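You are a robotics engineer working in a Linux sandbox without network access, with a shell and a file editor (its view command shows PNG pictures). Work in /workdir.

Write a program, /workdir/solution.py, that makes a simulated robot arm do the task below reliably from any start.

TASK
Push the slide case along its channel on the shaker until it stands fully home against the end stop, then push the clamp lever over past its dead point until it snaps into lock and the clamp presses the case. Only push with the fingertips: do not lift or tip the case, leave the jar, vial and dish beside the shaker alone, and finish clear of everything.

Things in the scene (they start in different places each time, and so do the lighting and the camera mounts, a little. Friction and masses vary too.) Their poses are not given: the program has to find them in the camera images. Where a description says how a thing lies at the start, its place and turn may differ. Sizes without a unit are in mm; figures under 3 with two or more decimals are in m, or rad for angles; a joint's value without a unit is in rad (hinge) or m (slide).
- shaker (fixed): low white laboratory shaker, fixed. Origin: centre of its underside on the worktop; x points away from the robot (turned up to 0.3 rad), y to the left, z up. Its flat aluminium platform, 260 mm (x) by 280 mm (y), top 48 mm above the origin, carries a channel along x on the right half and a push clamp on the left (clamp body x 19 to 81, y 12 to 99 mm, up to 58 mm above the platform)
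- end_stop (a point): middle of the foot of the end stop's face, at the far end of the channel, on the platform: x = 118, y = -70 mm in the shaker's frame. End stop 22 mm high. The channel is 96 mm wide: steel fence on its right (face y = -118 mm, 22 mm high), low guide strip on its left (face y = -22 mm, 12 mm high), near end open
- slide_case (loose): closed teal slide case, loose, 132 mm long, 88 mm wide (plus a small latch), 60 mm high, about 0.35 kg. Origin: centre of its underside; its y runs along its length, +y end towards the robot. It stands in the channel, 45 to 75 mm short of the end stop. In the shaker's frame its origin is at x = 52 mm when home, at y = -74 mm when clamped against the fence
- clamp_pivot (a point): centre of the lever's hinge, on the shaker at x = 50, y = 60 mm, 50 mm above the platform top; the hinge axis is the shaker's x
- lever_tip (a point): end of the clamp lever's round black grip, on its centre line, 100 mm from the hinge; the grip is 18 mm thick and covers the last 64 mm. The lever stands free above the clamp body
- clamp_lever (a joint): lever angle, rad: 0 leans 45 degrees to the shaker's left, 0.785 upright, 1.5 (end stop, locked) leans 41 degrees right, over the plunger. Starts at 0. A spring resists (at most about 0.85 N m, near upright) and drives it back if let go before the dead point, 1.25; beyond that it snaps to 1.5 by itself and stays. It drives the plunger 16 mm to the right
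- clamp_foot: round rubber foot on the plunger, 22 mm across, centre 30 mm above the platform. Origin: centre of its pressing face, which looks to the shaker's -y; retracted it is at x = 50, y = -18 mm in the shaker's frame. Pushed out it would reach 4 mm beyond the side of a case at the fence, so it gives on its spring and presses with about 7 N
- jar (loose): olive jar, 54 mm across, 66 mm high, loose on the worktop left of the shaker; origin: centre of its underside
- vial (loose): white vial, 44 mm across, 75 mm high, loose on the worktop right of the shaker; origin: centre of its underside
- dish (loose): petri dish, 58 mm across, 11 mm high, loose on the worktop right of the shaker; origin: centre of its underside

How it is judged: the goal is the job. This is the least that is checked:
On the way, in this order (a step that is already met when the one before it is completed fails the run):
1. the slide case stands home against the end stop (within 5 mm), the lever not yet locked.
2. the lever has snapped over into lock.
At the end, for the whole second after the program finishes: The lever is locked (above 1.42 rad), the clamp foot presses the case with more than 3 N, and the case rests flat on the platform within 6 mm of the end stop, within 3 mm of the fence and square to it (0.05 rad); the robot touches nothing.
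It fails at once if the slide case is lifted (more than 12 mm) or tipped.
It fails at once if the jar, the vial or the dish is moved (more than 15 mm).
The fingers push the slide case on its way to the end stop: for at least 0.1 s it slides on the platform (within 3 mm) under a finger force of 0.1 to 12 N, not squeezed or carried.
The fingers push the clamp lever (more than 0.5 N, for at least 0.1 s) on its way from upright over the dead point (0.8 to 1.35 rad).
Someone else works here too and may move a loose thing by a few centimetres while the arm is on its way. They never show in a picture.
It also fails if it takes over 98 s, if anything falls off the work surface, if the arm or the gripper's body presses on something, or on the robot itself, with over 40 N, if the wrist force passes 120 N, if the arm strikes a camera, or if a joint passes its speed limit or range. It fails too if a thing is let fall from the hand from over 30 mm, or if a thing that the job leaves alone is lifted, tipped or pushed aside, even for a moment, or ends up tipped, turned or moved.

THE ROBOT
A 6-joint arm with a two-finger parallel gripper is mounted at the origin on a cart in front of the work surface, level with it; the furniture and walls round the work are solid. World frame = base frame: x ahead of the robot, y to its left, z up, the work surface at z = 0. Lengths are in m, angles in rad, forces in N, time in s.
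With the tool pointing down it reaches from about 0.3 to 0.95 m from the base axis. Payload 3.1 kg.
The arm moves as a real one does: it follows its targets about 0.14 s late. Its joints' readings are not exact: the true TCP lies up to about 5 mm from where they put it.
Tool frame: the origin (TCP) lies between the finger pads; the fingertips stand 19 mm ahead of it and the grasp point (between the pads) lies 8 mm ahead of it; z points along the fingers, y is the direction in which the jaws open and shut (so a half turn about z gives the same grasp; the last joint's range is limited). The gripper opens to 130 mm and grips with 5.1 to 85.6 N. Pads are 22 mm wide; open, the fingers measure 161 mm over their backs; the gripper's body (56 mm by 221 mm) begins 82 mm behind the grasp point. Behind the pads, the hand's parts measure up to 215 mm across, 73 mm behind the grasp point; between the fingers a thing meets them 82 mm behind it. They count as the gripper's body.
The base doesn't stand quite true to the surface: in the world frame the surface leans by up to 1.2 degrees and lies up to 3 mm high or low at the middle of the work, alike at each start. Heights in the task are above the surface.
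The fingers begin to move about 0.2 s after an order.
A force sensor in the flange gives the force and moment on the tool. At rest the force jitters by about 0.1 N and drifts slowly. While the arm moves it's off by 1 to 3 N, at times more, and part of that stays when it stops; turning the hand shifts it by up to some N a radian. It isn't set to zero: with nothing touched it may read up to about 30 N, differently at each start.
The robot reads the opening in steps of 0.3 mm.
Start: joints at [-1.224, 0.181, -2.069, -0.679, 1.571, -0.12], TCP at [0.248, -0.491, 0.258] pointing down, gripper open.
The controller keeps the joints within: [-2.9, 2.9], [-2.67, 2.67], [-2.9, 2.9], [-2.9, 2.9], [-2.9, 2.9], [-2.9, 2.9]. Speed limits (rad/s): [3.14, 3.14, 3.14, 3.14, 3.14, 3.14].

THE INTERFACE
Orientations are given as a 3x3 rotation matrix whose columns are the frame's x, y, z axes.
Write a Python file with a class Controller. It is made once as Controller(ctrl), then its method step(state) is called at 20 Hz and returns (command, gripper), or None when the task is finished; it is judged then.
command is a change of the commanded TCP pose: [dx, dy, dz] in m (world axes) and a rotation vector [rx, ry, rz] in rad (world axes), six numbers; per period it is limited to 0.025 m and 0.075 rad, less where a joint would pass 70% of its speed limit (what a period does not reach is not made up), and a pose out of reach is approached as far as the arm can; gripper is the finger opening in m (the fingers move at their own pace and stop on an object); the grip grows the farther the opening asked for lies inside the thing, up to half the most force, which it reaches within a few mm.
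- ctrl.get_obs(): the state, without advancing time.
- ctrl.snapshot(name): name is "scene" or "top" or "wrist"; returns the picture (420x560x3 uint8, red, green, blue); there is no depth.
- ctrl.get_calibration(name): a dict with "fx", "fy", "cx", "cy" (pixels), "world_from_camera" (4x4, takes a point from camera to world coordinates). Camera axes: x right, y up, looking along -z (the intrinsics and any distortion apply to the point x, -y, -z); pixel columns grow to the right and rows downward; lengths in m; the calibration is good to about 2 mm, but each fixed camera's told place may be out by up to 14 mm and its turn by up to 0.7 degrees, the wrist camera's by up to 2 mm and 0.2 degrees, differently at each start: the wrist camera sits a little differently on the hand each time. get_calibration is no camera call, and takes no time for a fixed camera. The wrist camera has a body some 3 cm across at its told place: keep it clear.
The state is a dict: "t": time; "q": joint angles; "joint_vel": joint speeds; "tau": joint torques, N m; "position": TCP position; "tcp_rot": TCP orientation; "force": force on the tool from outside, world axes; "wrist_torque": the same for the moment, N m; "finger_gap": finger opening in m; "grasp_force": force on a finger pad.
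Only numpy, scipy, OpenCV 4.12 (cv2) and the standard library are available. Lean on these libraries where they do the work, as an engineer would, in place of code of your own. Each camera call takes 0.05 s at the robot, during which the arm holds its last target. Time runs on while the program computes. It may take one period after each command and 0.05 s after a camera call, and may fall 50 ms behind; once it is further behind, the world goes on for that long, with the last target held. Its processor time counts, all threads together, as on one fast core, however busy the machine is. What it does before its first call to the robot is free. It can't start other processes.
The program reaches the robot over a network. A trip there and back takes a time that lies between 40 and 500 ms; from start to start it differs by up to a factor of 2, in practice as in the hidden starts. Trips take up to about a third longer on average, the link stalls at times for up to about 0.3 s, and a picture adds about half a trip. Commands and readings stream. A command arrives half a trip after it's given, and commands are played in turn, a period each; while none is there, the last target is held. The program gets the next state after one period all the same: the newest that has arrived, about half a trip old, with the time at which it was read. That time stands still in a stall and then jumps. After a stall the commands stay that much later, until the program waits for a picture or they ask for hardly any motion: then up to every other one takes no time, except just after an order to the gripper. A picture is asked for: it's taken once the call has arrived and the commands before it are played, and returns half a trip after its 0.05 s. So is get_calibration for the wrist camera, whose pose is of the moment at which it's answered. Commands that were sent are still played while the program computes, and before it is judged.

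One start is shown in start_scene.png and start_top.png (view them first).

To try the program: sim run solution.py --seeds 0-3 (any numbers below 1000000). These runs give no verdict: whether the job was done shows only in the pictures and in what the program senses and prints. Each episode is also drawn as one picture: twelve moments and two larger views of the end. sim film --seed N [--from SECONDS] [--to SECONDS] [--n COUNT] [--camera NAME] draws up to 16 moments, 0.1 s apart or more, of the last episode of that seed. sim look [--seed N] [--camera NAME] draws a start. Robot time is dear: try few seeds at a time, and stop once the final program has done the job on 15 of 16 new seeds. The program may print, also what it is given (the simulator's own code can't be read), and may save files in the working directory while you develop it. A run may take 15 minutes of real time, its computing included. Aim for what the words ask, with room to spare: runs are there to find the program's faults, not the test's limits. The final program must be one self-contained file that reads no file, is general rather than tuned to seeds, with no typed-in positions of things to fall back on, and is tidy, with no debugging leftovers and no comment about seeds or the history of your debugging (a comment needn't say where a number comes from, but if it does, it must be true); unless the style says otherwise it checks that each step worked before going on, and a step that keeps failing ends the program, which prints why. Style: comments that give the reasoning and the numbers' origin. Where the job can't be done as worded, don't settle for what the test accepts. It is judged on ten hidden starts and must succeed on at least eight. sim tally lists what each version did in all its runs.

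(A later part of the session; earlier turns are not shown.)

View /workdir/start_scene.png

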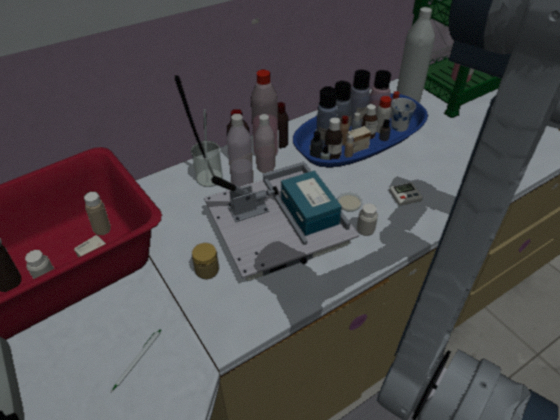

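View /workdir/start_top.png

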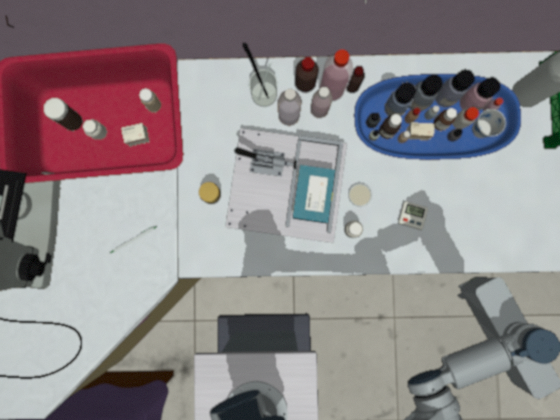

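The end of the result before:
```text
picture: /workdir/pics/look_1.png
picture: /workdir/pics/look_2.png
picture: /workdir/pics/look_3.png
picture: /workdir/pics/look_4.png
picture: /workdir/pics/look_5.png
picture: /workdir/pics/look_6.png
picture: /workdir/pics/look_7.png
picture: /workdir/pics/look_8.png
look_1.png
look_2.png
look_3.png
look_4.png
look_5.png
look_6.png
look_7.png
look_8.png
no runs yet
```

```bash
cd /workdir; python3 -c "
import cv2,numpy as np
I=[cv2.imread(f'pics/look_{i}.png') for i in range(1,9)]
print([i.shape for i in I])
I=[cv2.resize(i,(560,420)) for i in I]+[np.zeros((420,560,3),np.uint8)]
cv2.imwrite('m.png',np.vstack([np.hstack(I[k:k+3]) for k in (0,3,6)]))"
```

View /workdir/m.png

```text
[(420, 560, 3), (420, 560, 3), (420, 560, 3), (420, 560, 3), (420, 560, 3), (420, 560, 3), (420, 560, 3), (420, 560, 3)]
```

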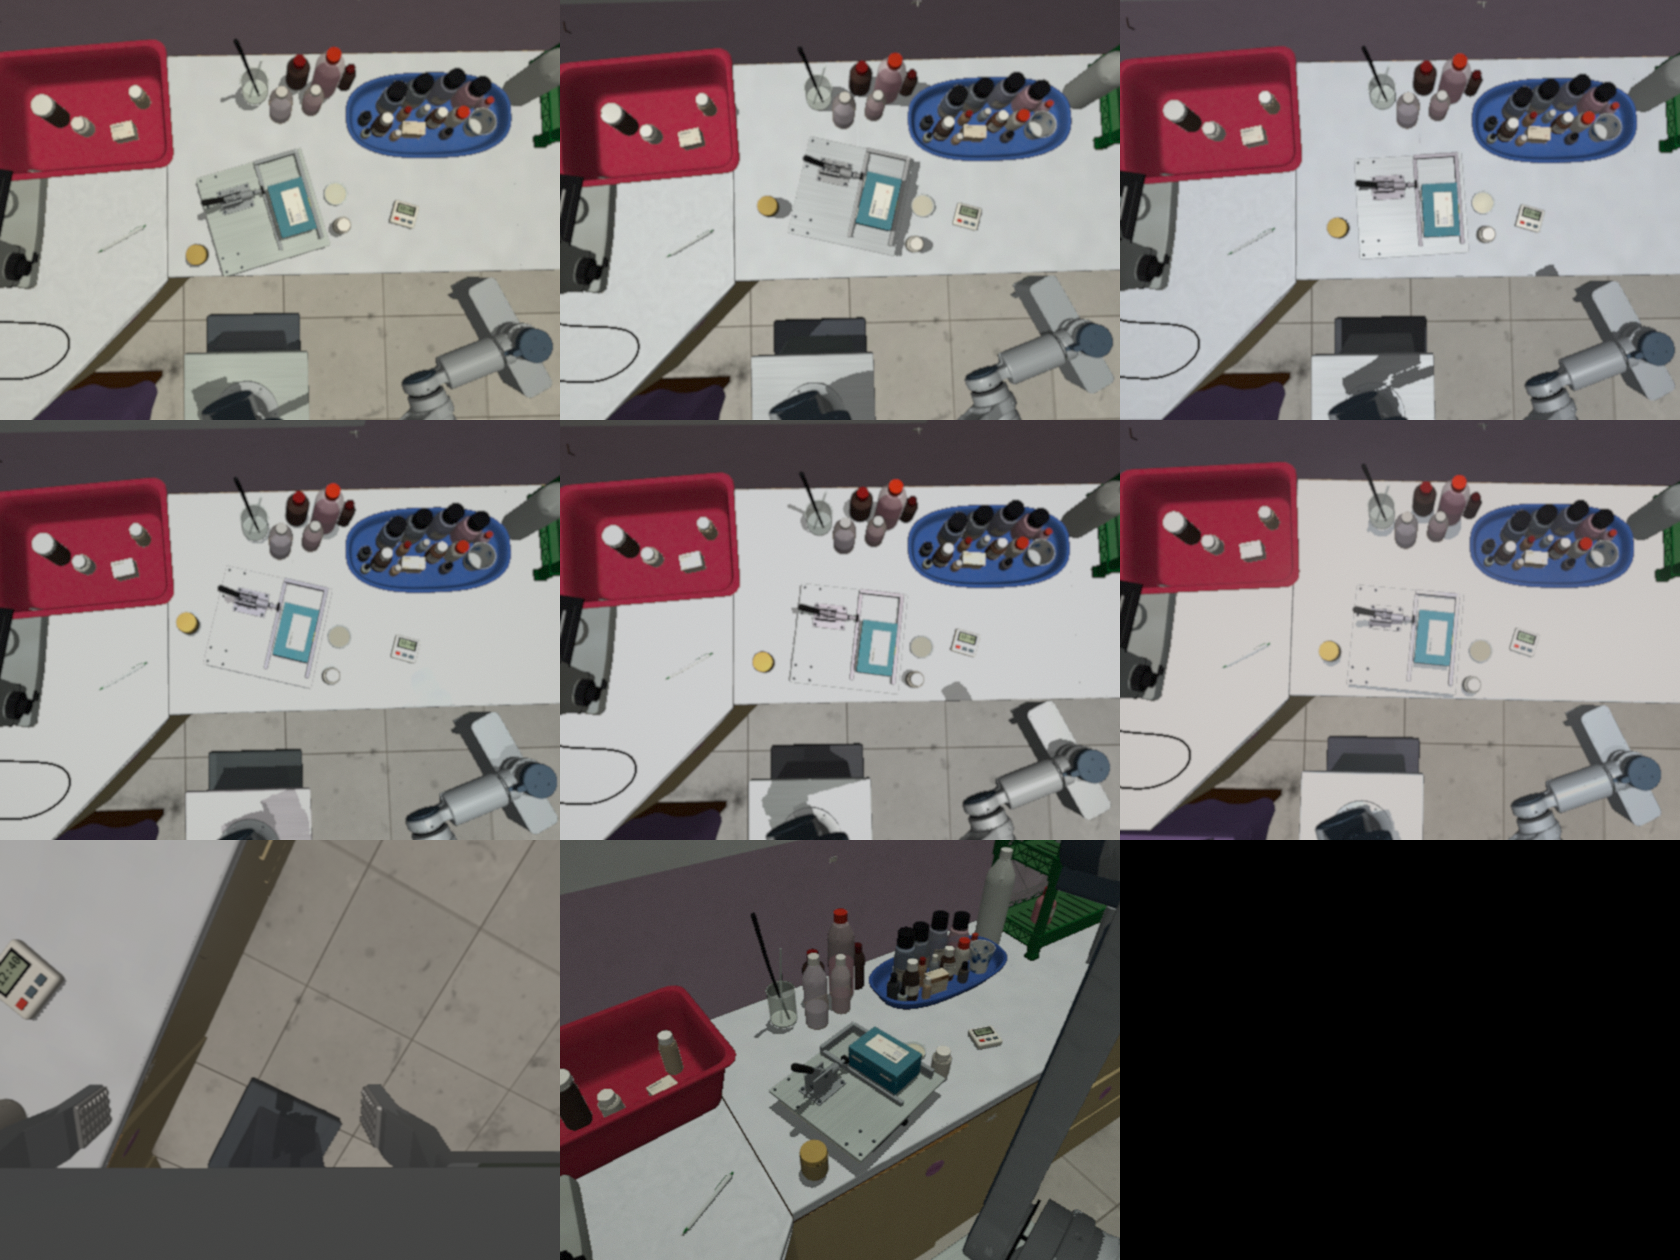

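```bash
cd /workdir; mkdir -p d; cat > p0.py <<'E'
import numpy as np, cv2, pickle
np.set_printoptions(precision=4,suppress=True)
class Controller:
    def __init__(s,c):
        s.c=c
    def step(s,st):
        print(st)
        for n in ('top','scene','wrist'):
            im=s.c.snapshot(n); k=s.c.get_calibration(n); print(n,k, s.c.get_obs()['t'])
        T=np.eye(4);T[:3,:3]=st['tcp_rot'];T[:3,3]=st['position']
        print(np.linalg.inv(T)@k['world_from_camera'])
        return None
E
sim run p0.py --seeds 1
```

```text
seed 1: ran (2.54 s)
  peaks (forces smoothed over 0.04 s; joint_speed as a share of its limit): {'wrist_N': 0.31, 'joint_speed': 0.0}
  printed:
    {'t': 0.0, 'q': array([-1.2246,  0.1849, -2.0735, -0.6768,  1.5718, -0.1201]), 'joint_vel': array([-0.0006,  0.0027, -0.0035,  0.002 ,  0.0007,  0.0006]), 'tau': array([  0.0361, -22.1567,  14.5747,  -4.3549,   0.0919,   0.0049]), 'position': array([ 0.2467, -0.489 ,  0.2529]), 'tcp_rot': array([[ 0.4495, -0.8933, -0.0027],
           [-0.8932, -0.4495,  0.0104],
           [-0.0105, -0.0022, -0.9999]]), 'force': array([ 0.6728, -5.2029, -2.2416]), 'wrist_torque': array([0.0215, 0.0109, 0.0002]), 'grasp_force': 0.0, 'finger_gap': 0.130464}
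    top {'fx': 543.5910198079332, 'fy': 543.5910198079332, 'cx': 272.7916805001332, 'cy': 204.97521157703997, 'world_from_camera': array([[-0.019 ,  0.9963, -0.0841,  0.3999],
           [-0.9998, -0.0182,  0.0106, -0.0442],
           [ 0.009 ,  0.0843,  0.9964,  1.4182],
           [ 0.    ,  0.    ,  0.    ,  1.    ]])} 0.25
    scene {'fx': 491.09541104473556, 'fy': 491.09541104473556, 'cx': 287.08195498740025, 'cy': 207.69139475083458, 'world_from_camera': array([[-0.535 ,  0.5857, -0.6089, -0.0651],
           [-0.8449, -0.3733,  0.3832,  0.3449],
           [-0.0029,  0.7194,  0.6946,  0.8246],
           [ 0.    ,  0.    ,  0.    ,  1.    ]])} 0.6
    wrist {'fx': 362.2449373025694, 'fy': 362.2449373025694, 'cx': 280.0286142310751, 'cy': 210.51386135897866, 'world_from_camera': array([[-0.8932,  0.4349,  0.1145,  0.26  ],
           [-0.4497, -0.863 , -0.23  , -0.5653],
           [-0.0012, -0.2569,  0.9664,  0.4105],
           [ 0.    ,  0.    ,  0.    ,  1.    ]])} 1.1417
    [[ 0.0002  0.9691  0.2468  0.0725]
     [ 1.      0.0001 -0.001   0.0221]
     [-0.001   0.2468 -0.9691 -0.1584]
     [ 0.      0.      0.      1.    ]]
1 run
```

```bash
cd /workdir; cat > p1.py <<'E'
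import numpy as np, cv2, pickle
from scipy.spatial.transform import Rotation as Rot
np.set_printoptions(precision=4,suppress=True)
def back(k,uv,z):
    uv=np.atleast_2d(uv).astype(float);T=k['world_from_camera']
    d=np.c_[(uv[:,0]-k['cx'])/k['fx'],-(uv[:,1]-k['cy'])/k['fy'],-np.ones(len(uv))]@T[:3,:3].T
    return T[:3,3]+d*((z-T[2,3])/d[:,2])[:,None]
def hand(yaw,pitch=0,roll=0): return Rot.from_euler('ZYX',[yaw,-pitch,np.pi+roll])
class Controller:
    def __init__(s,c):
        s.c=c;s.g=None;s.gap=0.13;s.log=[]
    def step(s,st):
        s.st=st
        if s.g is None:
            s.p=st['position'].copy();s.R=Rot.from_matrix(st['tcp_rot']);s.g=s.run()
        c=next(s.g,None)
        return None if c is None else (c,s.gap)
    def move(s,p,R,v=0.25):
        d=p-s.p;r=(R*s.R.inv()).as_rotvec()
        n=int(max(np.linalg.norm(d)/v,np.linalg.norm(r)/0.8,0.4)*1.5*20)
        u=np.linspace(0,1,n+1);u=u*u*(3-2*u)
        for w in np.diff(u): yield np.r_[d,r]*w
        s.p=p;s.R=R
        for i in range(20): yield np.zeros(6)
        print(s.st['t'],p,s.st['position']-p,(Rot.from_matrix(s.st['tcp_rot'])*R.inv()).as_rotvec(),s.st['force'],s.st['q'])
    def snap(s,n):
        im=s.c.snapshot(n);k=s.c.get_calibration(n);s.log.append((n,im,k,s.c.get_obs()));return im,k
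    def run(s):
        im,k=s.snap('top');s.snap('scene')
        h=cv2.cvtColor(im,cv2.COLOR_RGB2HSV)
        m=cv2.inRange(h,(82,70,35),(102,255,255))
        c=max(cv2.findContours(m,0,1)[0],key=cv2.contourArea)
        P=back(k,c[:,0],0.108)
        r=cv2.minAreaRect((P[:,:2]*1000).astype('f'));print(r)
        yaw=np.radians((r[2]+45)%90-45);Rz=Rot.from_euler('z',yaw)
        o=np.r_[np.array(r[0])/1000,0]-Rz.apply([-.008,-.07,0])
        yield from s.move(s.p+[0,0,.04],s.R)
        yield from s.move(o+Rz.apply([-.04,.02,.28]),hand(yaw,.2))
        s.snap('wrist')
        s.gap=0
        yield from s.move(o+Rz.apply([-.06,-.06,.22]),hand(yaw,.2))
        s.snap('wrist');s.snap('scene')
        yield from s.move(o+Rz.apply([.0,.14,.25]),hand(yaw,0))
        s.snap('wrist');s.snap('scene')
        yield from s.move(o+Rz.apply([-.13,-.07,.22]),hand(yaw,.2))
        yield from s.move(o+Rz.apply([-.13,-.07,.15]),hand(yaw,.2))
        s.snap('wrist');s.snap('scene')
        name='d/%d.pkl'%(abs(k['world_from_camera'][0,3])*1e6);print(name)
        pickle.dump(s.log,open(name,'wb'))
E
sim run p1.py --seeds 1,2,4,6
```

```text
seed 1: ran (18.73 s)
  peaks (forces smoothed over 0.04 s; joint_speed as a share of its limit): {'wrist_N': 2.31, 'joint_speed': 0.32}
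  printed:
    ((504.384033203125, -102.77562713623047), (128.74356079101562, 86.41197204589844), 15.588589668273926)
    2.1917 [ 0.2467 -0.489   0.2929] [ 0.0009 -0.0021  0.0045] [-0.0102 -0.0027  0.0005] [ 0.6493 -4.9713 -2.0694] [-1.2241  0.1258 -1.9978 -0.5526  1.5708 -0.1201]
    6.2 [ 0.4494 -0.0247  0.28  ] [ 0.0008 -0.0024  0.0046] [ 0.0006 -0.0107 -0.0003] [ 0.8757  1.9196 -0.873 ] [-0.2596 -0.0883 -2.408  -0.9322  1.6749 -0.522 ]
    8.3583 [ 0.4516 -0.1071  0.22  ] [ 0.0009 -0.0022  0.0047] [ 0.0004 -0.0109  0.0004] [ 1.8927  1.4104 -0.5369] [-0.4459  0.091  -2.4775 -1.159   1.707  -0.7076]
    11.4917 [0.4557 0.1016 0.25  ] [ 0.0009 -0.0033  0.0046] [-0.0029 -0.011  -0.0009] [ 2.6193  1.582  -2.0984] [ 0.0723  0.0193 -2.2778 -0.737   1.5671 -0.1989]
    14.8417 [ 0.3869 -0.1356  0.22  ] [ 0.0008 -0.0022  0.0046] [ 0.0004 -0.0107  0.0007] [ 1.4793  1.9723 -0.7594] [-0.5903 -0.0279 -2.585  -1.1262  1.7286 -0.8523]
    16.45 [ 0.3869 -0.1356  0.15  ] [ 0.0009 -0.0022  0.0047] [ 0.0007 -0.011  -0.0001] [ 1.119   1.4854 -0.7699] [-0.5905  0.2673 -2.7144 -1.5509  1.7289 -0.8516]
    d/399907.pkl
seed 2: ran (18.34 s)
  peaks (forces smoothed over 0.04 s; joint_speed as a share of its limit): {'wrist_N': 3.05, 'joint_speed': 0.27}
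  printed:
    ((547.5218505859375, -175.61900329589844), (89.6890869140625, 131.6698455810547), 74.83582305908203)
    2.125 [ 0.2467 -0.489   0.2929] [ 0.0008 -0.0021  0.0045] [-0.0102 -0.0026  0.0005] [-0.2366 -2.4495 -7.6716] [-1.2241  0.1258 -1.9977 -0.5526  1.5708 -0.1201]
    6.1333 [ 0.5402 -0.0804  0.28  ] [ 0.0005 -0.0034  0.0046] [-0.0096 -0.0083 -0.0012] [-0.3586 -0.0919 -6.9803] [-0.2721  0.1233 -2.2094 -0.9725  1.5652 -0.0076]
    8.2417 [ 0.4999 -0.1524  0.22  ] [ 0.0009 -0.0022  0.0047] [-0.0052 -0.0096  0.0004] [-0.3536 -0.174  -6.9473] [-0.4403  0.2099 -2.3607 -1.2077  1.605  -0.1726]
    11.3083 [0.6102 0.025  0.25  ] [ 0.0008 -0.0028  0.0047] [-0.0065 -0.0096 -0.0005] [-0.1707 -0.6977 -6.6378] [-0.0697  0.2977 -1.9226 -0.6595  1.565   0.1955]
    14.5583 [ 0.4298 -0.1437  0.22  ] [ 0.0009 -0.0022  0.0046] [-0.0052 -0.0095  0.0008] [ 0.2633 -0.2009 -7.3753] [-0.495   0.0871 -2.5282 -1.2501  1.6163 -0.2267]
    16.1583 [ 0.4298 -0.1437  0.15  ] [ 0.0008 -0.0023  0.0047] [-0.0049 -0.0098 -0.0002] [-0.7473  0.1981 -6.3161] [-0.4953  0.352  -2.6332 -1.6202  1.6165 -0.226 ]
    d/393018.pkl
seed 4: ran (19.93 s)
  peaks (forces smoothed over 0.04 s; joint_speed as a share of its limit): {'wrist_N': 4.27, 'joint_speed': 0.32}
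  printed:
    ((528.8901977539062, -124.43745422363281), (84.43743133544922, 129.2826385498047), 74.2800064086914)
    2.325 [ 0.2467 -0.489   0.2929] [ 0.0008 -0.0021  0.0045] [-0.0102 -0.0026  0.0005] [-6.1139 -0.0903 -2.0694] [-1.2241  0.1258 -1.9978 -0.5526  1.5707 -0.1201]
    6.5333 [ 0.5225 -0.0291  0.28  ] [ 0.0007 -0.0033  0.0046] [-0.006  -0.0093 -0.0021] [-3.8484 -2.3852 -1.6494] [-0.1777  0.0793 -2.2609 -0.9787  1.5471  0.0959]
    8.8333 [ 0.4815 -0.1007  0.22  ] [ 0.0009 -0.0022  0.0047] [-0.0055 -0.0096  0.0005] [-3.7695 -2.2822 -1.4778] [-0.3504  0.1594 -2.437  -1.2359  1.5841 -0.0754]
    12.225 [0.5935 0.0755 0.25  ] [ 0.0009 -0.0032  0.0046] [-0.0072 -0.0097 -0.0007] [-3.3589 -2.023  -2.0312] [ 0.0136  0.2748 -1.9561 -0.6697  1.5635  0.2887]
    15.7917 [ 0.4115 -0.0914  0.22  ] [ 0.0009 -0.0022  0.0046] [-0.0054 -0.0094  0.001 ] [-3.905  -1.9303 -1.0925] [-0.3917  0.0271 -2.6015 -1.2672  1.5929 -0.1162]
    17.4 [ 0.4115 -0.0914  0.15  ] [ 0.0009 -0.0023  0.0047] [-0.0051 -0.0098 -0.0002] [-3.9447 -2.141  -0.967 ] [-0.392   0.337  -2.7219 -1.6977  1.5932 -0.1153]
    d/403769.pkl
seed 6: ran (18.33 s)
  peaks (forces smoothed over 0.04 s; joint_speed as a share of its limit): {'wrist_N': 2.76, 'joint_speed': 0.32}
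  printed:
    ((498.53619384765625, -178.28219604492188), (86.71648406982422, 129.05162048339844), 85.8695297241211)
    2.1667 [ 0.2467 -0.489   0.2929] [ 0.0009 -0.0021  0.0045] [-0.0102 -0.0027  0.0005] [-3.0549  6.9286  0.4928] [-1.2241  0.1258 -1.9978 -0.5526  1.5708 -0.1201]
    5.9167 [ 0.4731 -0.0862  0.28  ] [ 0.0007 -0.0024  0.0045] [-0.0032 -0.0101 -0.0005] [-7.007   6.0545  0.4514] [-0.3479 -0.0135 -2.3552 -0.9741  1.6252 -0.27  ]
    8.05 [ 0.4474 -0.1646  0.22  ] [ 0.0009 -0.0022  0.0047] [-0.0033 -0.0105  0.0007] [-6.9432  6.7028  0.8429] [-0.5382  0.1238 -2.4646 -1.2074  1.6628 -0.4584]
    11.1667 [0.5216 0.0306 0.25  ] [ 0.0007 -0.0034  0.0046] [-0.0069 -0.0099 -0.0007] [-7.191   6.2803  0.9784] [-0.0716  0.1328 -2.1488 -0.7212  1.5646  0.0011]
    14.475 [ 0.3769 -0.1695  0.22  ] [ 0.0009 -0.0021  0.0047] [-0.0034 -0.0104  0.0008] [-6.8474  6.5832  0.2754] [-0.648  -0.0065 -2.6032 -1.2046  1.6828 -0.567 ]
    16.075 [ 0.3769 -0.1695  0.15  ] [ 0.0008 -0.0023  0.0047] [-0.003  -0.0106 -0.0003] [-7.063   6.4361  0.3744] [-0.6486  0.3038 -2.7301 -1.6417  1.6832 -0.5663]
    d/384765.pkl
seed 1 drawn, picture: /workdir/pics/film_5_1.png
seed 2 drawn, picture: /workdir/pics/film_5_2.png
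seed 4 drawn, picture: /workdir/pics/film_5_4.png
seed 6 drawn, picture: /workdir/pics/film_5_6.png
4 run
```

```bash
cd /workdir; python3 -c "
import cv2,numpy as np,pickle
R=[]
for n in (399907,393018,403769,384765):
    L=pickle.load(open(f'd/{n}.pkl','rb'))
    R.append(np.hstack([l[1] for l in L if l[0]=='wrist']))
cv2.imwrite('m.png',np.vstack(R)[:,:,::-1])
L=pickle.load(open(f'd/393018.pkl','rb'))
cv2.imwrite('m2.png',np.hstack([l[1] for l in L if l[0]=='scene'][1:])[:,:,::-1])
cv2.imwrite('m3.png',cv2.resize(L[2][1],None,fx=3,fy=3,interpolation=cv2.INTER_CUBIC)[:,:,::-1])
"
```

View /workdir/m.png

View /workdir/m3.png

View /workdir/pics/film_5_2.png

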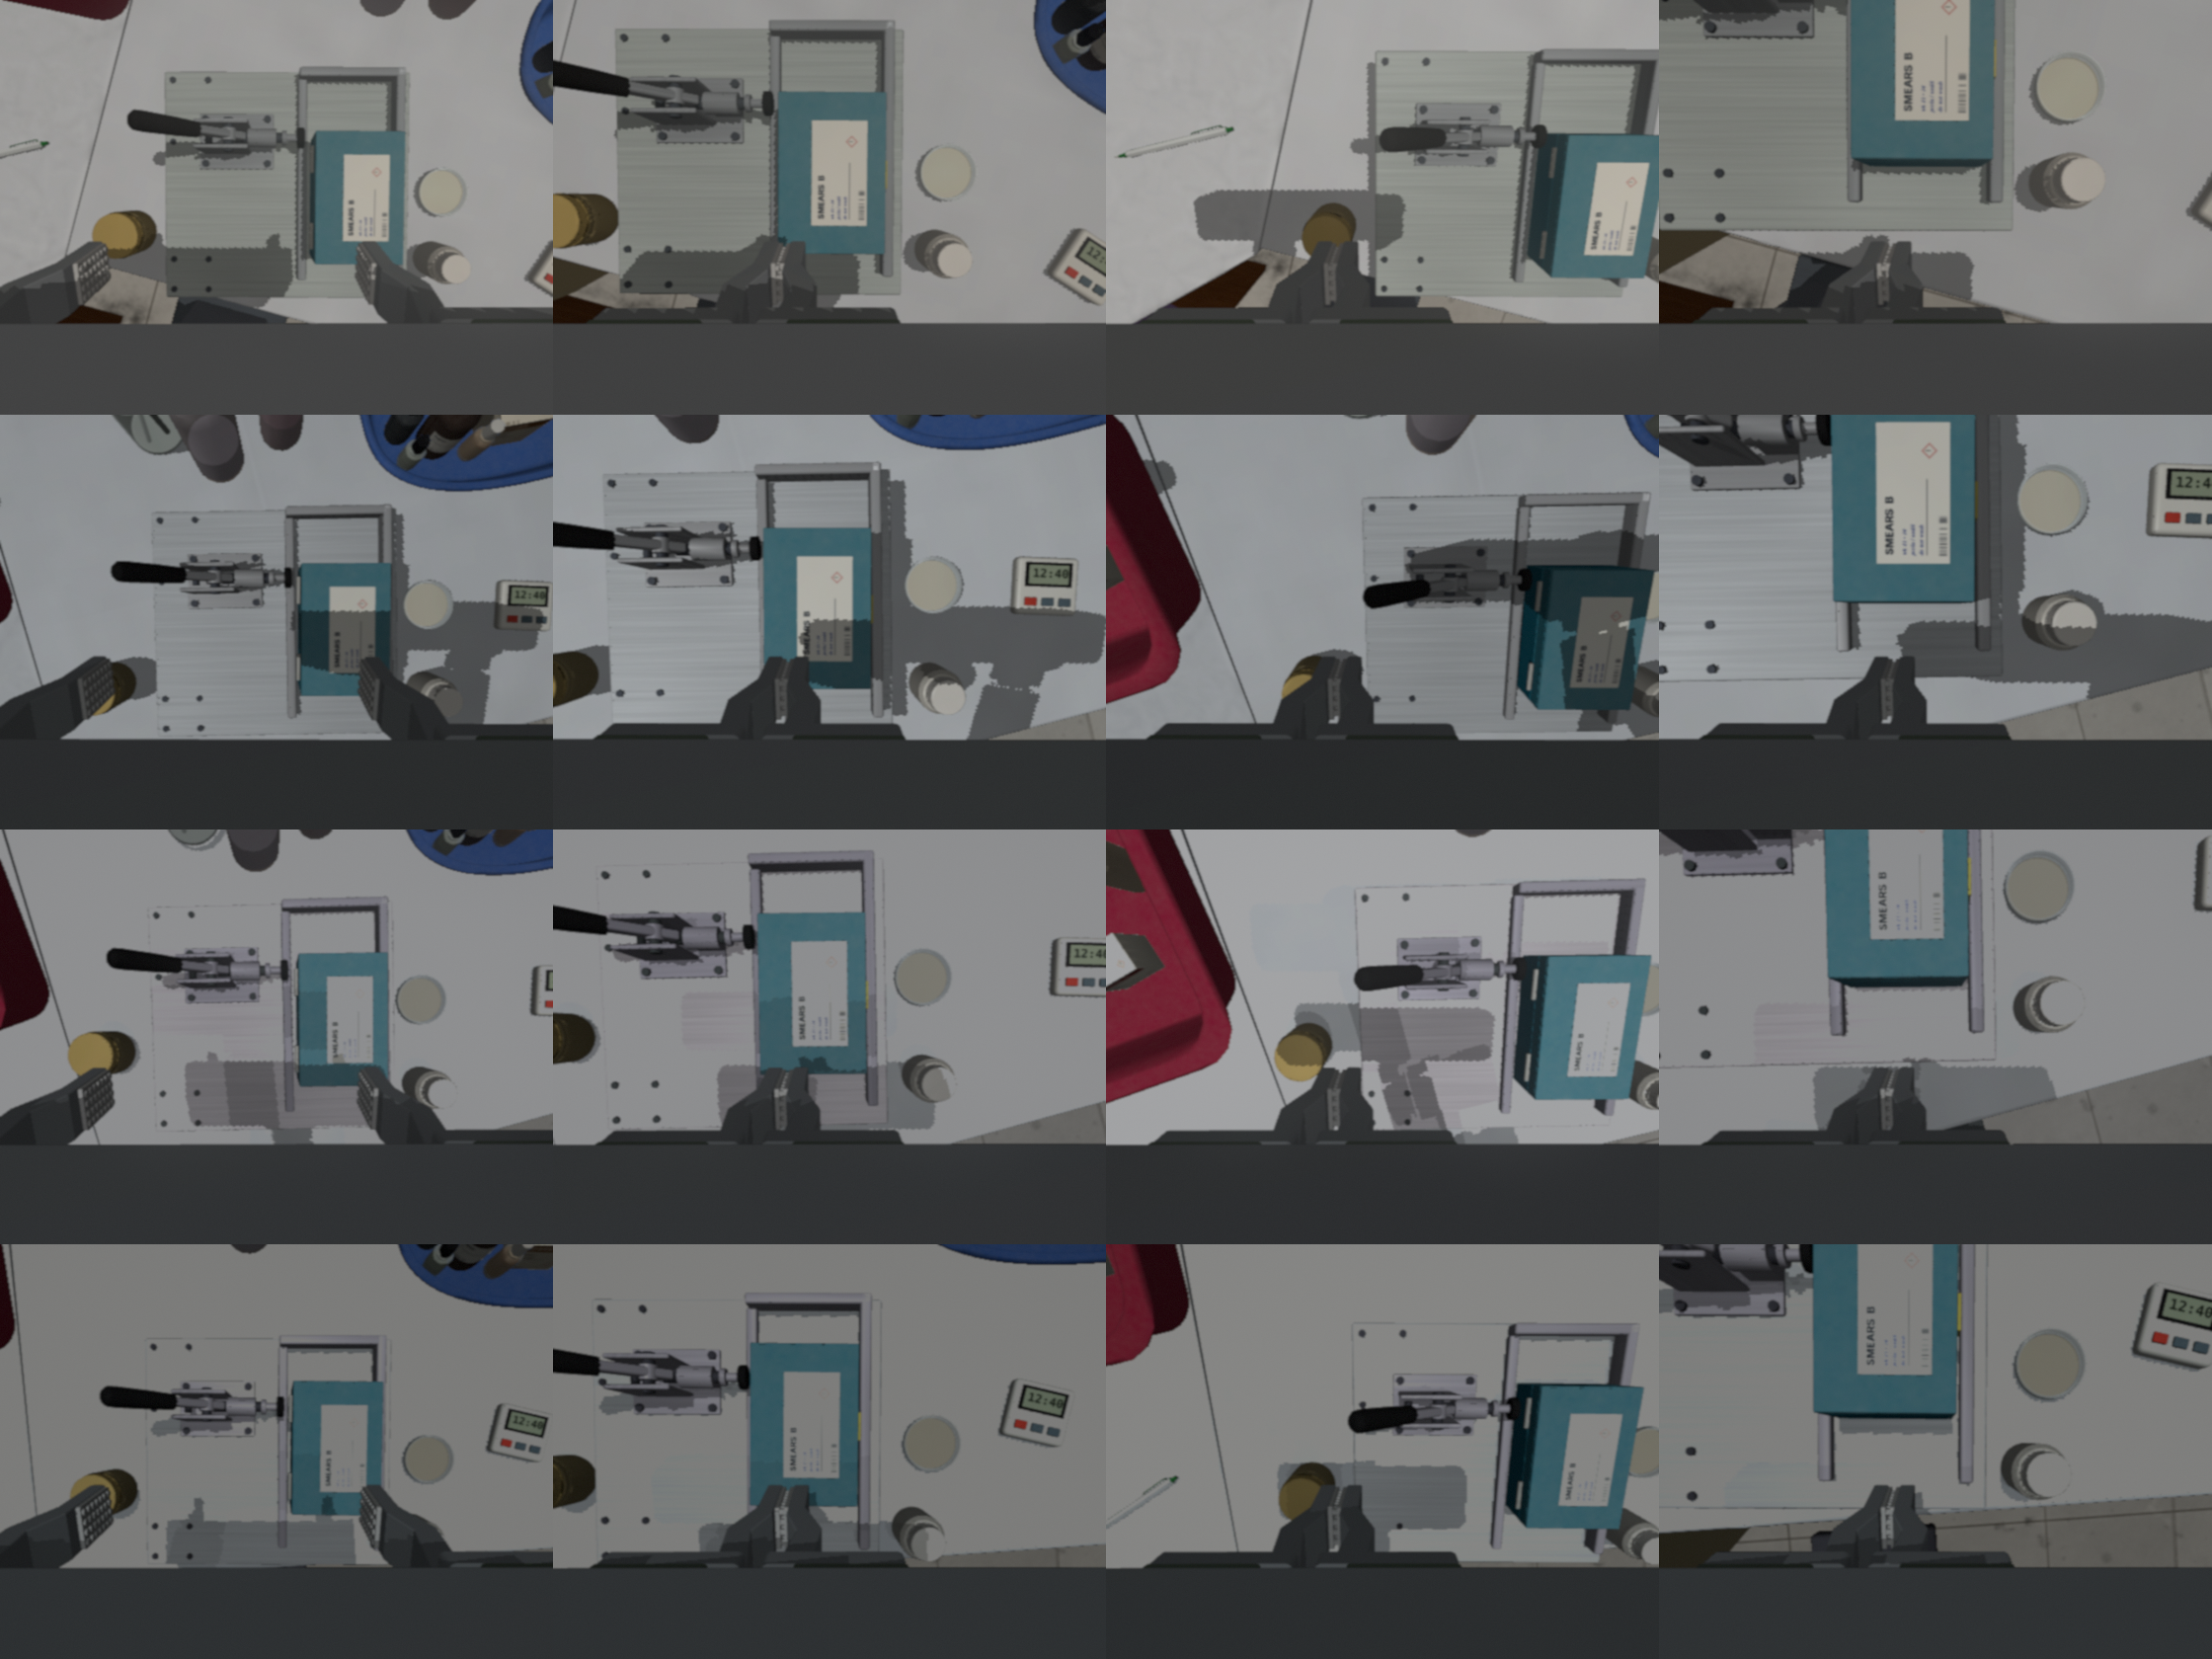

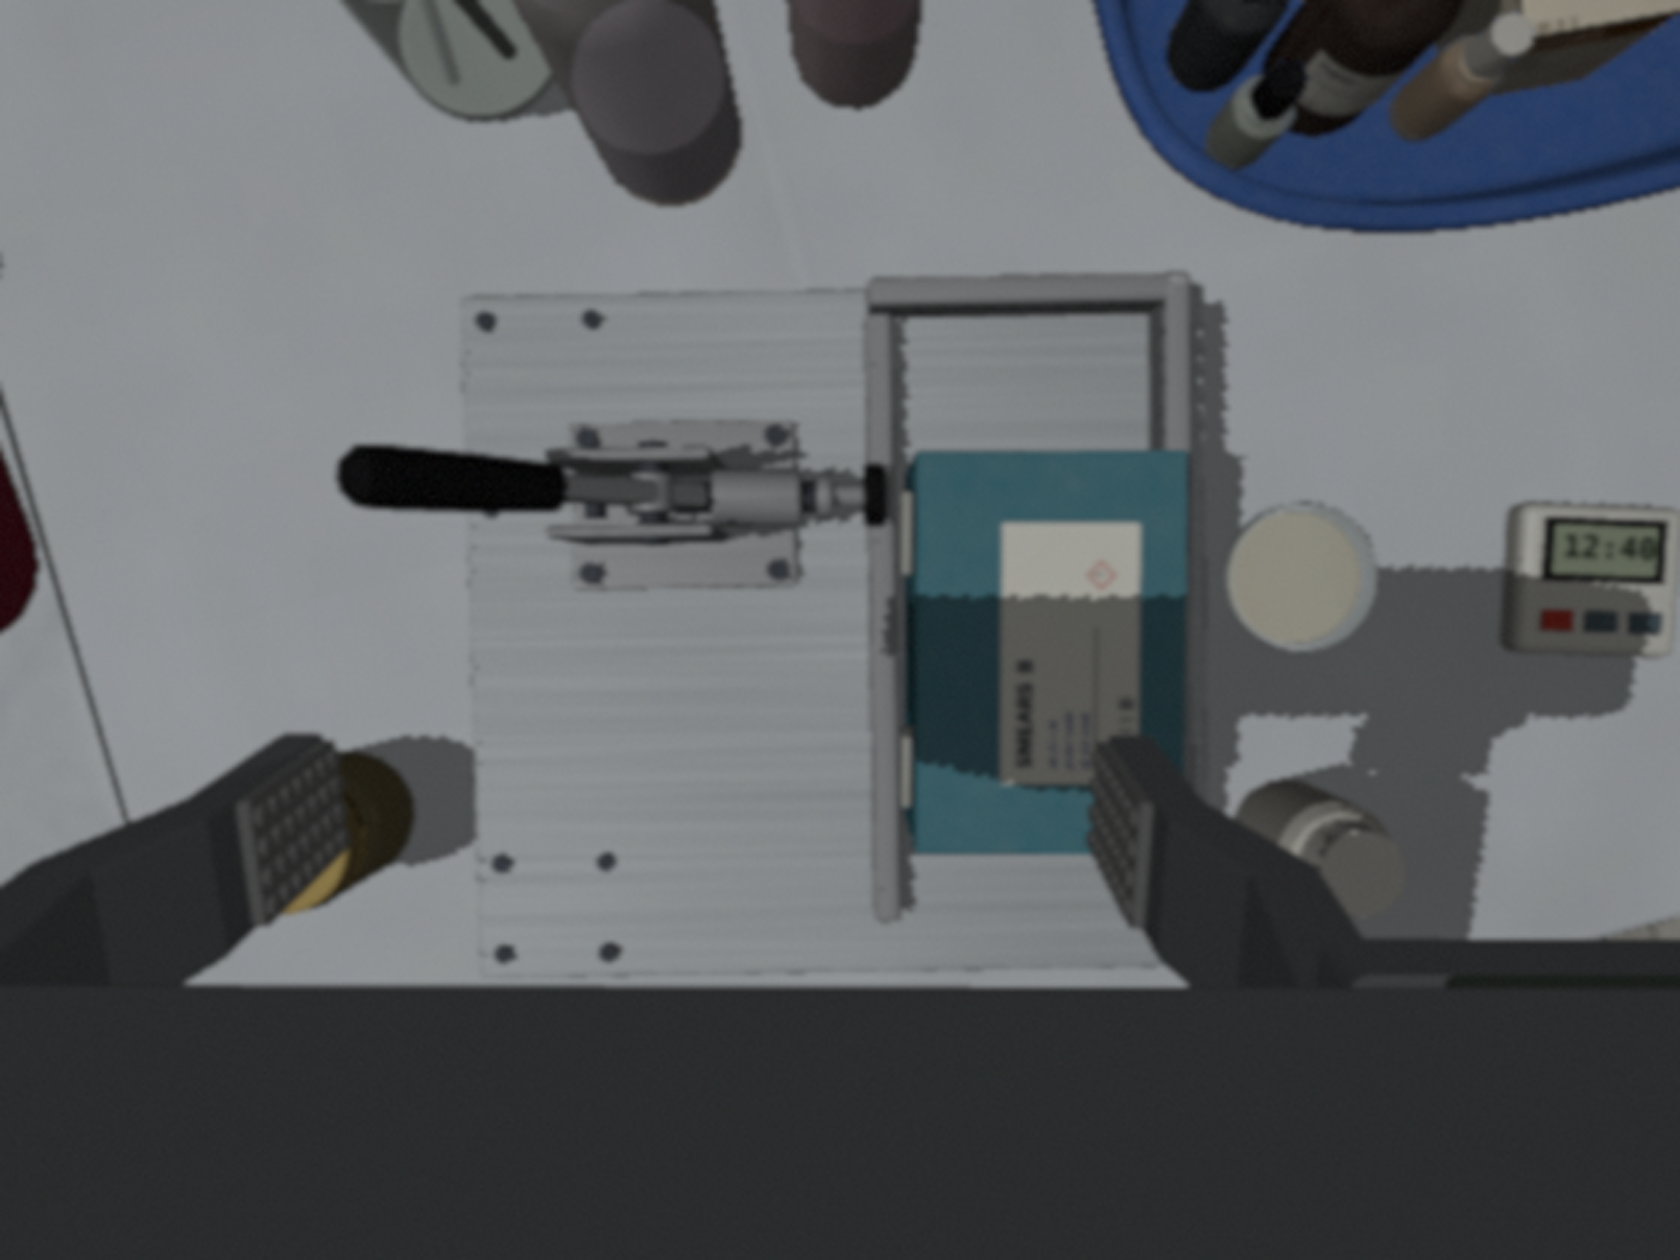

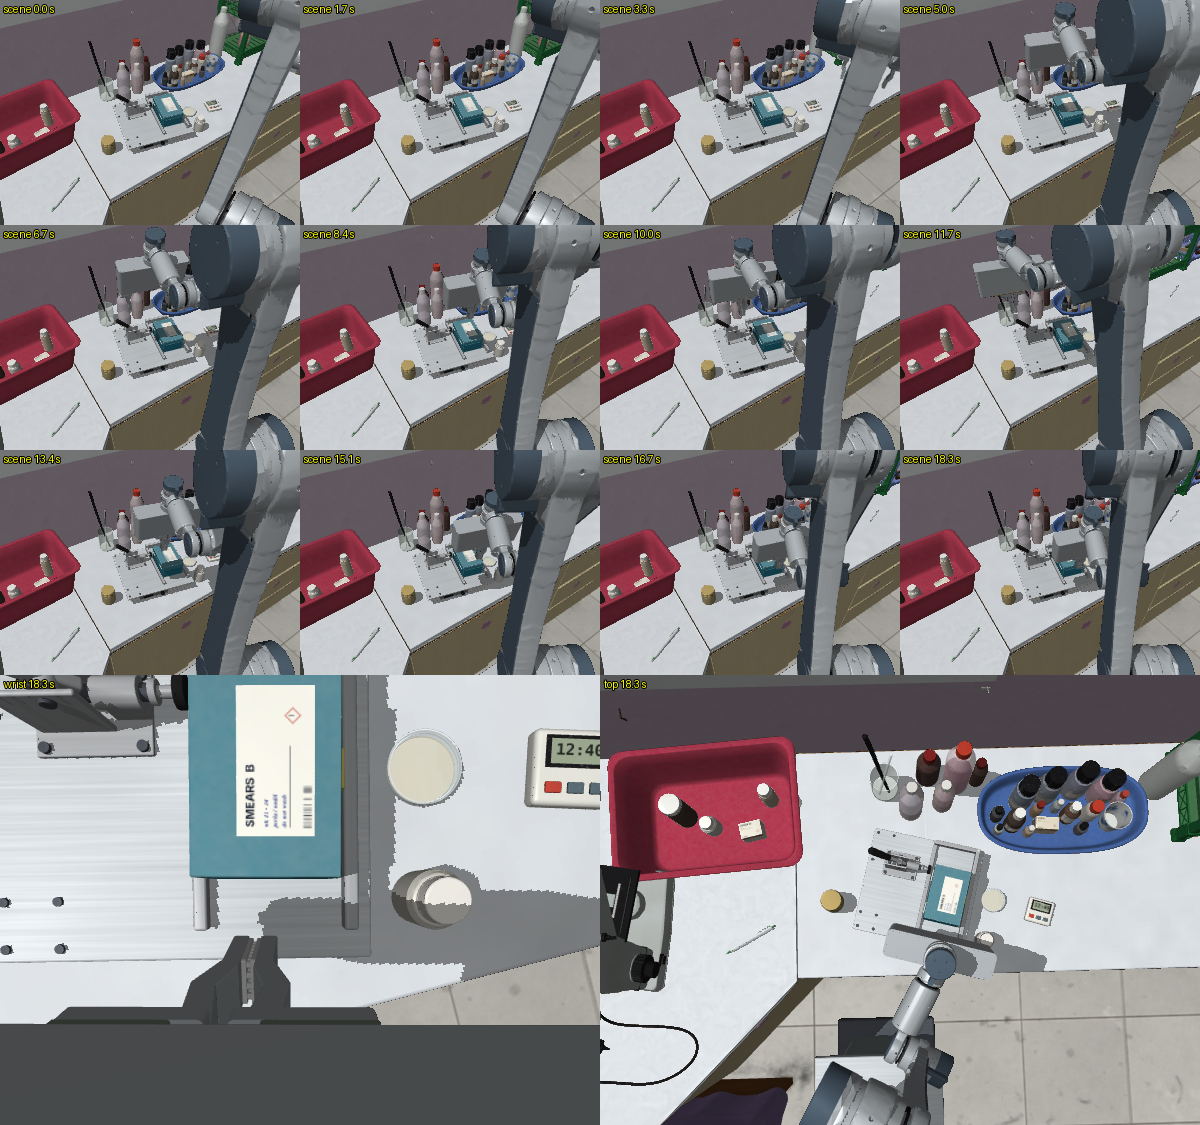

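```bash
cd /workdir; cat > a1.py <<'E'
import cv2,numpy as np,pickle
from p1 import back
from scipy.optimize import least_squares
from scipy.spatial.transform import Rotation as Rot
np.set_printoptions(precision=1,suppress=True,linewidth=150)
def proj(k,P):
    T=k['world_from_camera'];c=(np.atleast_2d(P)-T[:3,3])@T[:3,:3]
    return np.c_[k['cx']-k['fx']*c[:,0]/c[:,2],k['cy']+k['fy']*c[:,1]/c[:,2]]
def dots(im):
    g=cv2.cvtColor(im,cv2.COLOR_RGB2GRAY).astype('f');g=cv2.GaussianBlur(g,(0,0),.7)
    b=cv2.morphologyEx(g,cv2.MORPH_CLOSE,cv2.getStructuringElement(2,(17,17)))
    d=1-(g+2)/(b+2)
    n,l,s,c=cv2.connectedComponentsWithStats((d>.33).astype('u1'))
    ok=(s[:,4]>10)&(s[:,2:4].max(1)<15)&(abs(s[:,2]-s[:,3])<4)&(s[:,4]>.55*s[:,2]*s[:,3])
    return c[ok]
if __name__=='__main__':
  out=[]
  for n in (399907,393018,403769,384765):
    L=[l for l in pickle.load(open(f'd/{n}.pkl','rb')) if l[0]=='wrist']
    D=[dots(l[1]) for l in L];W=[back(l[2],d,.05) for l,d in zip(L,D)]
    pts=[]
    for p in W[0]:
        ob=[(l[2],d[np.linalg.norm(w-p,axis=1).argmin()]) for l,d,w in zip(L,D,W) if np.linalg.norm(w-p,axis=1).min()<.008]
        if len(ob)<2: continue
        r=least_squares(lambda x:np.concatenate([proj(k,x)[0]-u for k,u in ob]),p)
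        pts.append(np.r_[r.x*1000,len(ob),abs(r.fun).max()])
    pts=np.array(pts)
    R=L[0][3]['tcp_rot'];ex=R[:2,0]/np.linalg.norm(R[:2,0]);ey=np.array([-ex[1],ex[0]])
    g=pts[pts[:,2]>35]
    a=g[np.argmax(g[:,:2]@(ex+ey))];b=g[np.argmax(g[:,:2]@(-ex+ey))]
    yaw=np.arctan2(*(a-b)[1::-1]);Rz=Rot.from_euler('z',yaw);o=(a+b)[:3]/2-Rz.apply([0,130,0])
    print(n,o,yaw);print(np.c_[Rz.inv().apply(pts[:,:3]-o),pts[:,3:]])
    X,Y=np.meshgrid(np.arange(160,-160,-.4),np.arange(160,-160,-.4),indexing='ij')
    uv=proj(L[0][2],(Rz.apply(np.c_[X.ravel(),Y.ravel(),0*X.ravel()])+o)/1000).reshape(800,800,2).astype('f')
    im=cv2.remap(L[0][1],uv,None,cv2.INTER_CUBIC);im=cv2.convertScaleAbs(im,alpha=1.5)
    f=lambda x,y:(int((160-y)/.4),int((160-x)/.4))
    cv2.rectangle(im,f(130,140),f(-130,-140),(255,0,0));cv2.rectangle(im,f(118,-22),f(-110,-118),(255,0,0));cv2.rectangle(im,f(81,99),f(19,12),(255,0,0))
    out.append(im)
  cv2.imwrite('m.png',np.vstack([np.hstack(out[:2]),np.hstack(out[2:])])[:,:,::-1])
  L=pickle.load(open(f'd/403769.pkl','rb'))
  cv2.imwrite('m2.png',cv2.resize(cv2.convertScaleAbs(np.vstack([L[2][1][220:330,0:200],L[2][1][220:330,330:530],L[7][1][220:330,130:330]]),alpha=2.2),None,fx=4,fy=4,interpolation=2)[:,:,::-1])
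E
python3 a1.py; sim film --seed 1 --from 9 --to 13 --n 4 --camera scene
```

View /workdir/m.png

View /workdir/m2.png

```text
399907 [505.8 -47.6  45.3] 0.26923754254423377
[[ 119.   130.    -0.5    3.     0.7]
 [ 118.9   90.4   -0.6    3.     0.7]
 [  74.3   23.     3.8    3.     0.6]
 [  48.7  129.5    0.9    2.     0.8]
 [  24.9   92.2    4.3    4.     0.6]
 [  24.7   22.8    4.8    4.     0.7]
 [ -84.3  129.7    0.7    4.     0.6]
 [ -84.3   90.     0.7    4.     0.7]
 [-113.6 -328.8  -32.7    2.     0.3]
 [-119.   130.     0.5    4.     0.6]
 [-119.    90.1    0.8    4.     0.6]]
393018 [ 554.7 -111.9   44. ] -0.24917171877923794
[[ 119.2  130.     1.     3.     0.6]
 [ 119.3   90.3    1.5    3.     0.5]
 [  74.3   92.3    4.8    2.     0.4]
 [  74.5   22.5    4.9    2.     0.3]
 [  47.7   84.7   26.6    2.     0.9]
 [  25.2   22.3    5.7    4.     0.6]
 [  24.5   91.3    6.2    4.     2.3]
 [ -84.7  129.9   -1.     4.     1.5]
 [ -84.1   89.9    1.2    4.     1. ]
 [-119.2  130.    -1.     2.     0.5]
 [-118.9   89.6    0.4    2.     0.4]]
403769 [561.5 -62.   43.8] -0.2490139465288202
[[ 119.    90.1    0.2    3.     0.2]
 [ 119.1  130.    -0.5    3.     0.2]
 [  74.4   22.6    4.6    3.     0.1]
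 [  49.5  130.    -1.1    2.     0. ]
 [  24.9   92.2    4.1    4.     0.3]
 [  24.6   22.7    4.5    4.     0.2]
 [ -84.5  130.3   -0.2    3.     0.2]
 [ -84.6   90.4    0.3    4.     0.6]
 [-119.1  130.     0.5    2.     0.2]
 [-119.3   90.5    0.     4.     0.4]]
384765 [ 495.8 -104.3   49.1] -0.0726367023258685
[[ 118.2  130.    -1.7    3.     0.4]
 [ 118.1   90.3   -1.4    3.     0.3]
 [  73.4   92.7    3.     2.     0.1]
 [  73.3   23.2    3.3    3.     0.3]
 [  24.4   92.9    2.4    4.     0.4]
 [  23.7   23.2    3.1    4.     0.4]
 [   9.9 -287.6  -28.7    2.     0. ]
 [   5.9 -304.8  -28.2    2.     0. ]
 [   2.  -321.6  -27.3    2.     0. ]
 [ -85.2  131.2   -2.     2.     0.2]
 [ -85.1   91.1   -1.5    4.     0.3]
 [-118.2  130.     1.7    2.     0.9]
 [-120.1   91.2   -1.8    2.     0.4]]
picture: /workdir/pics/part_0_1.png
```

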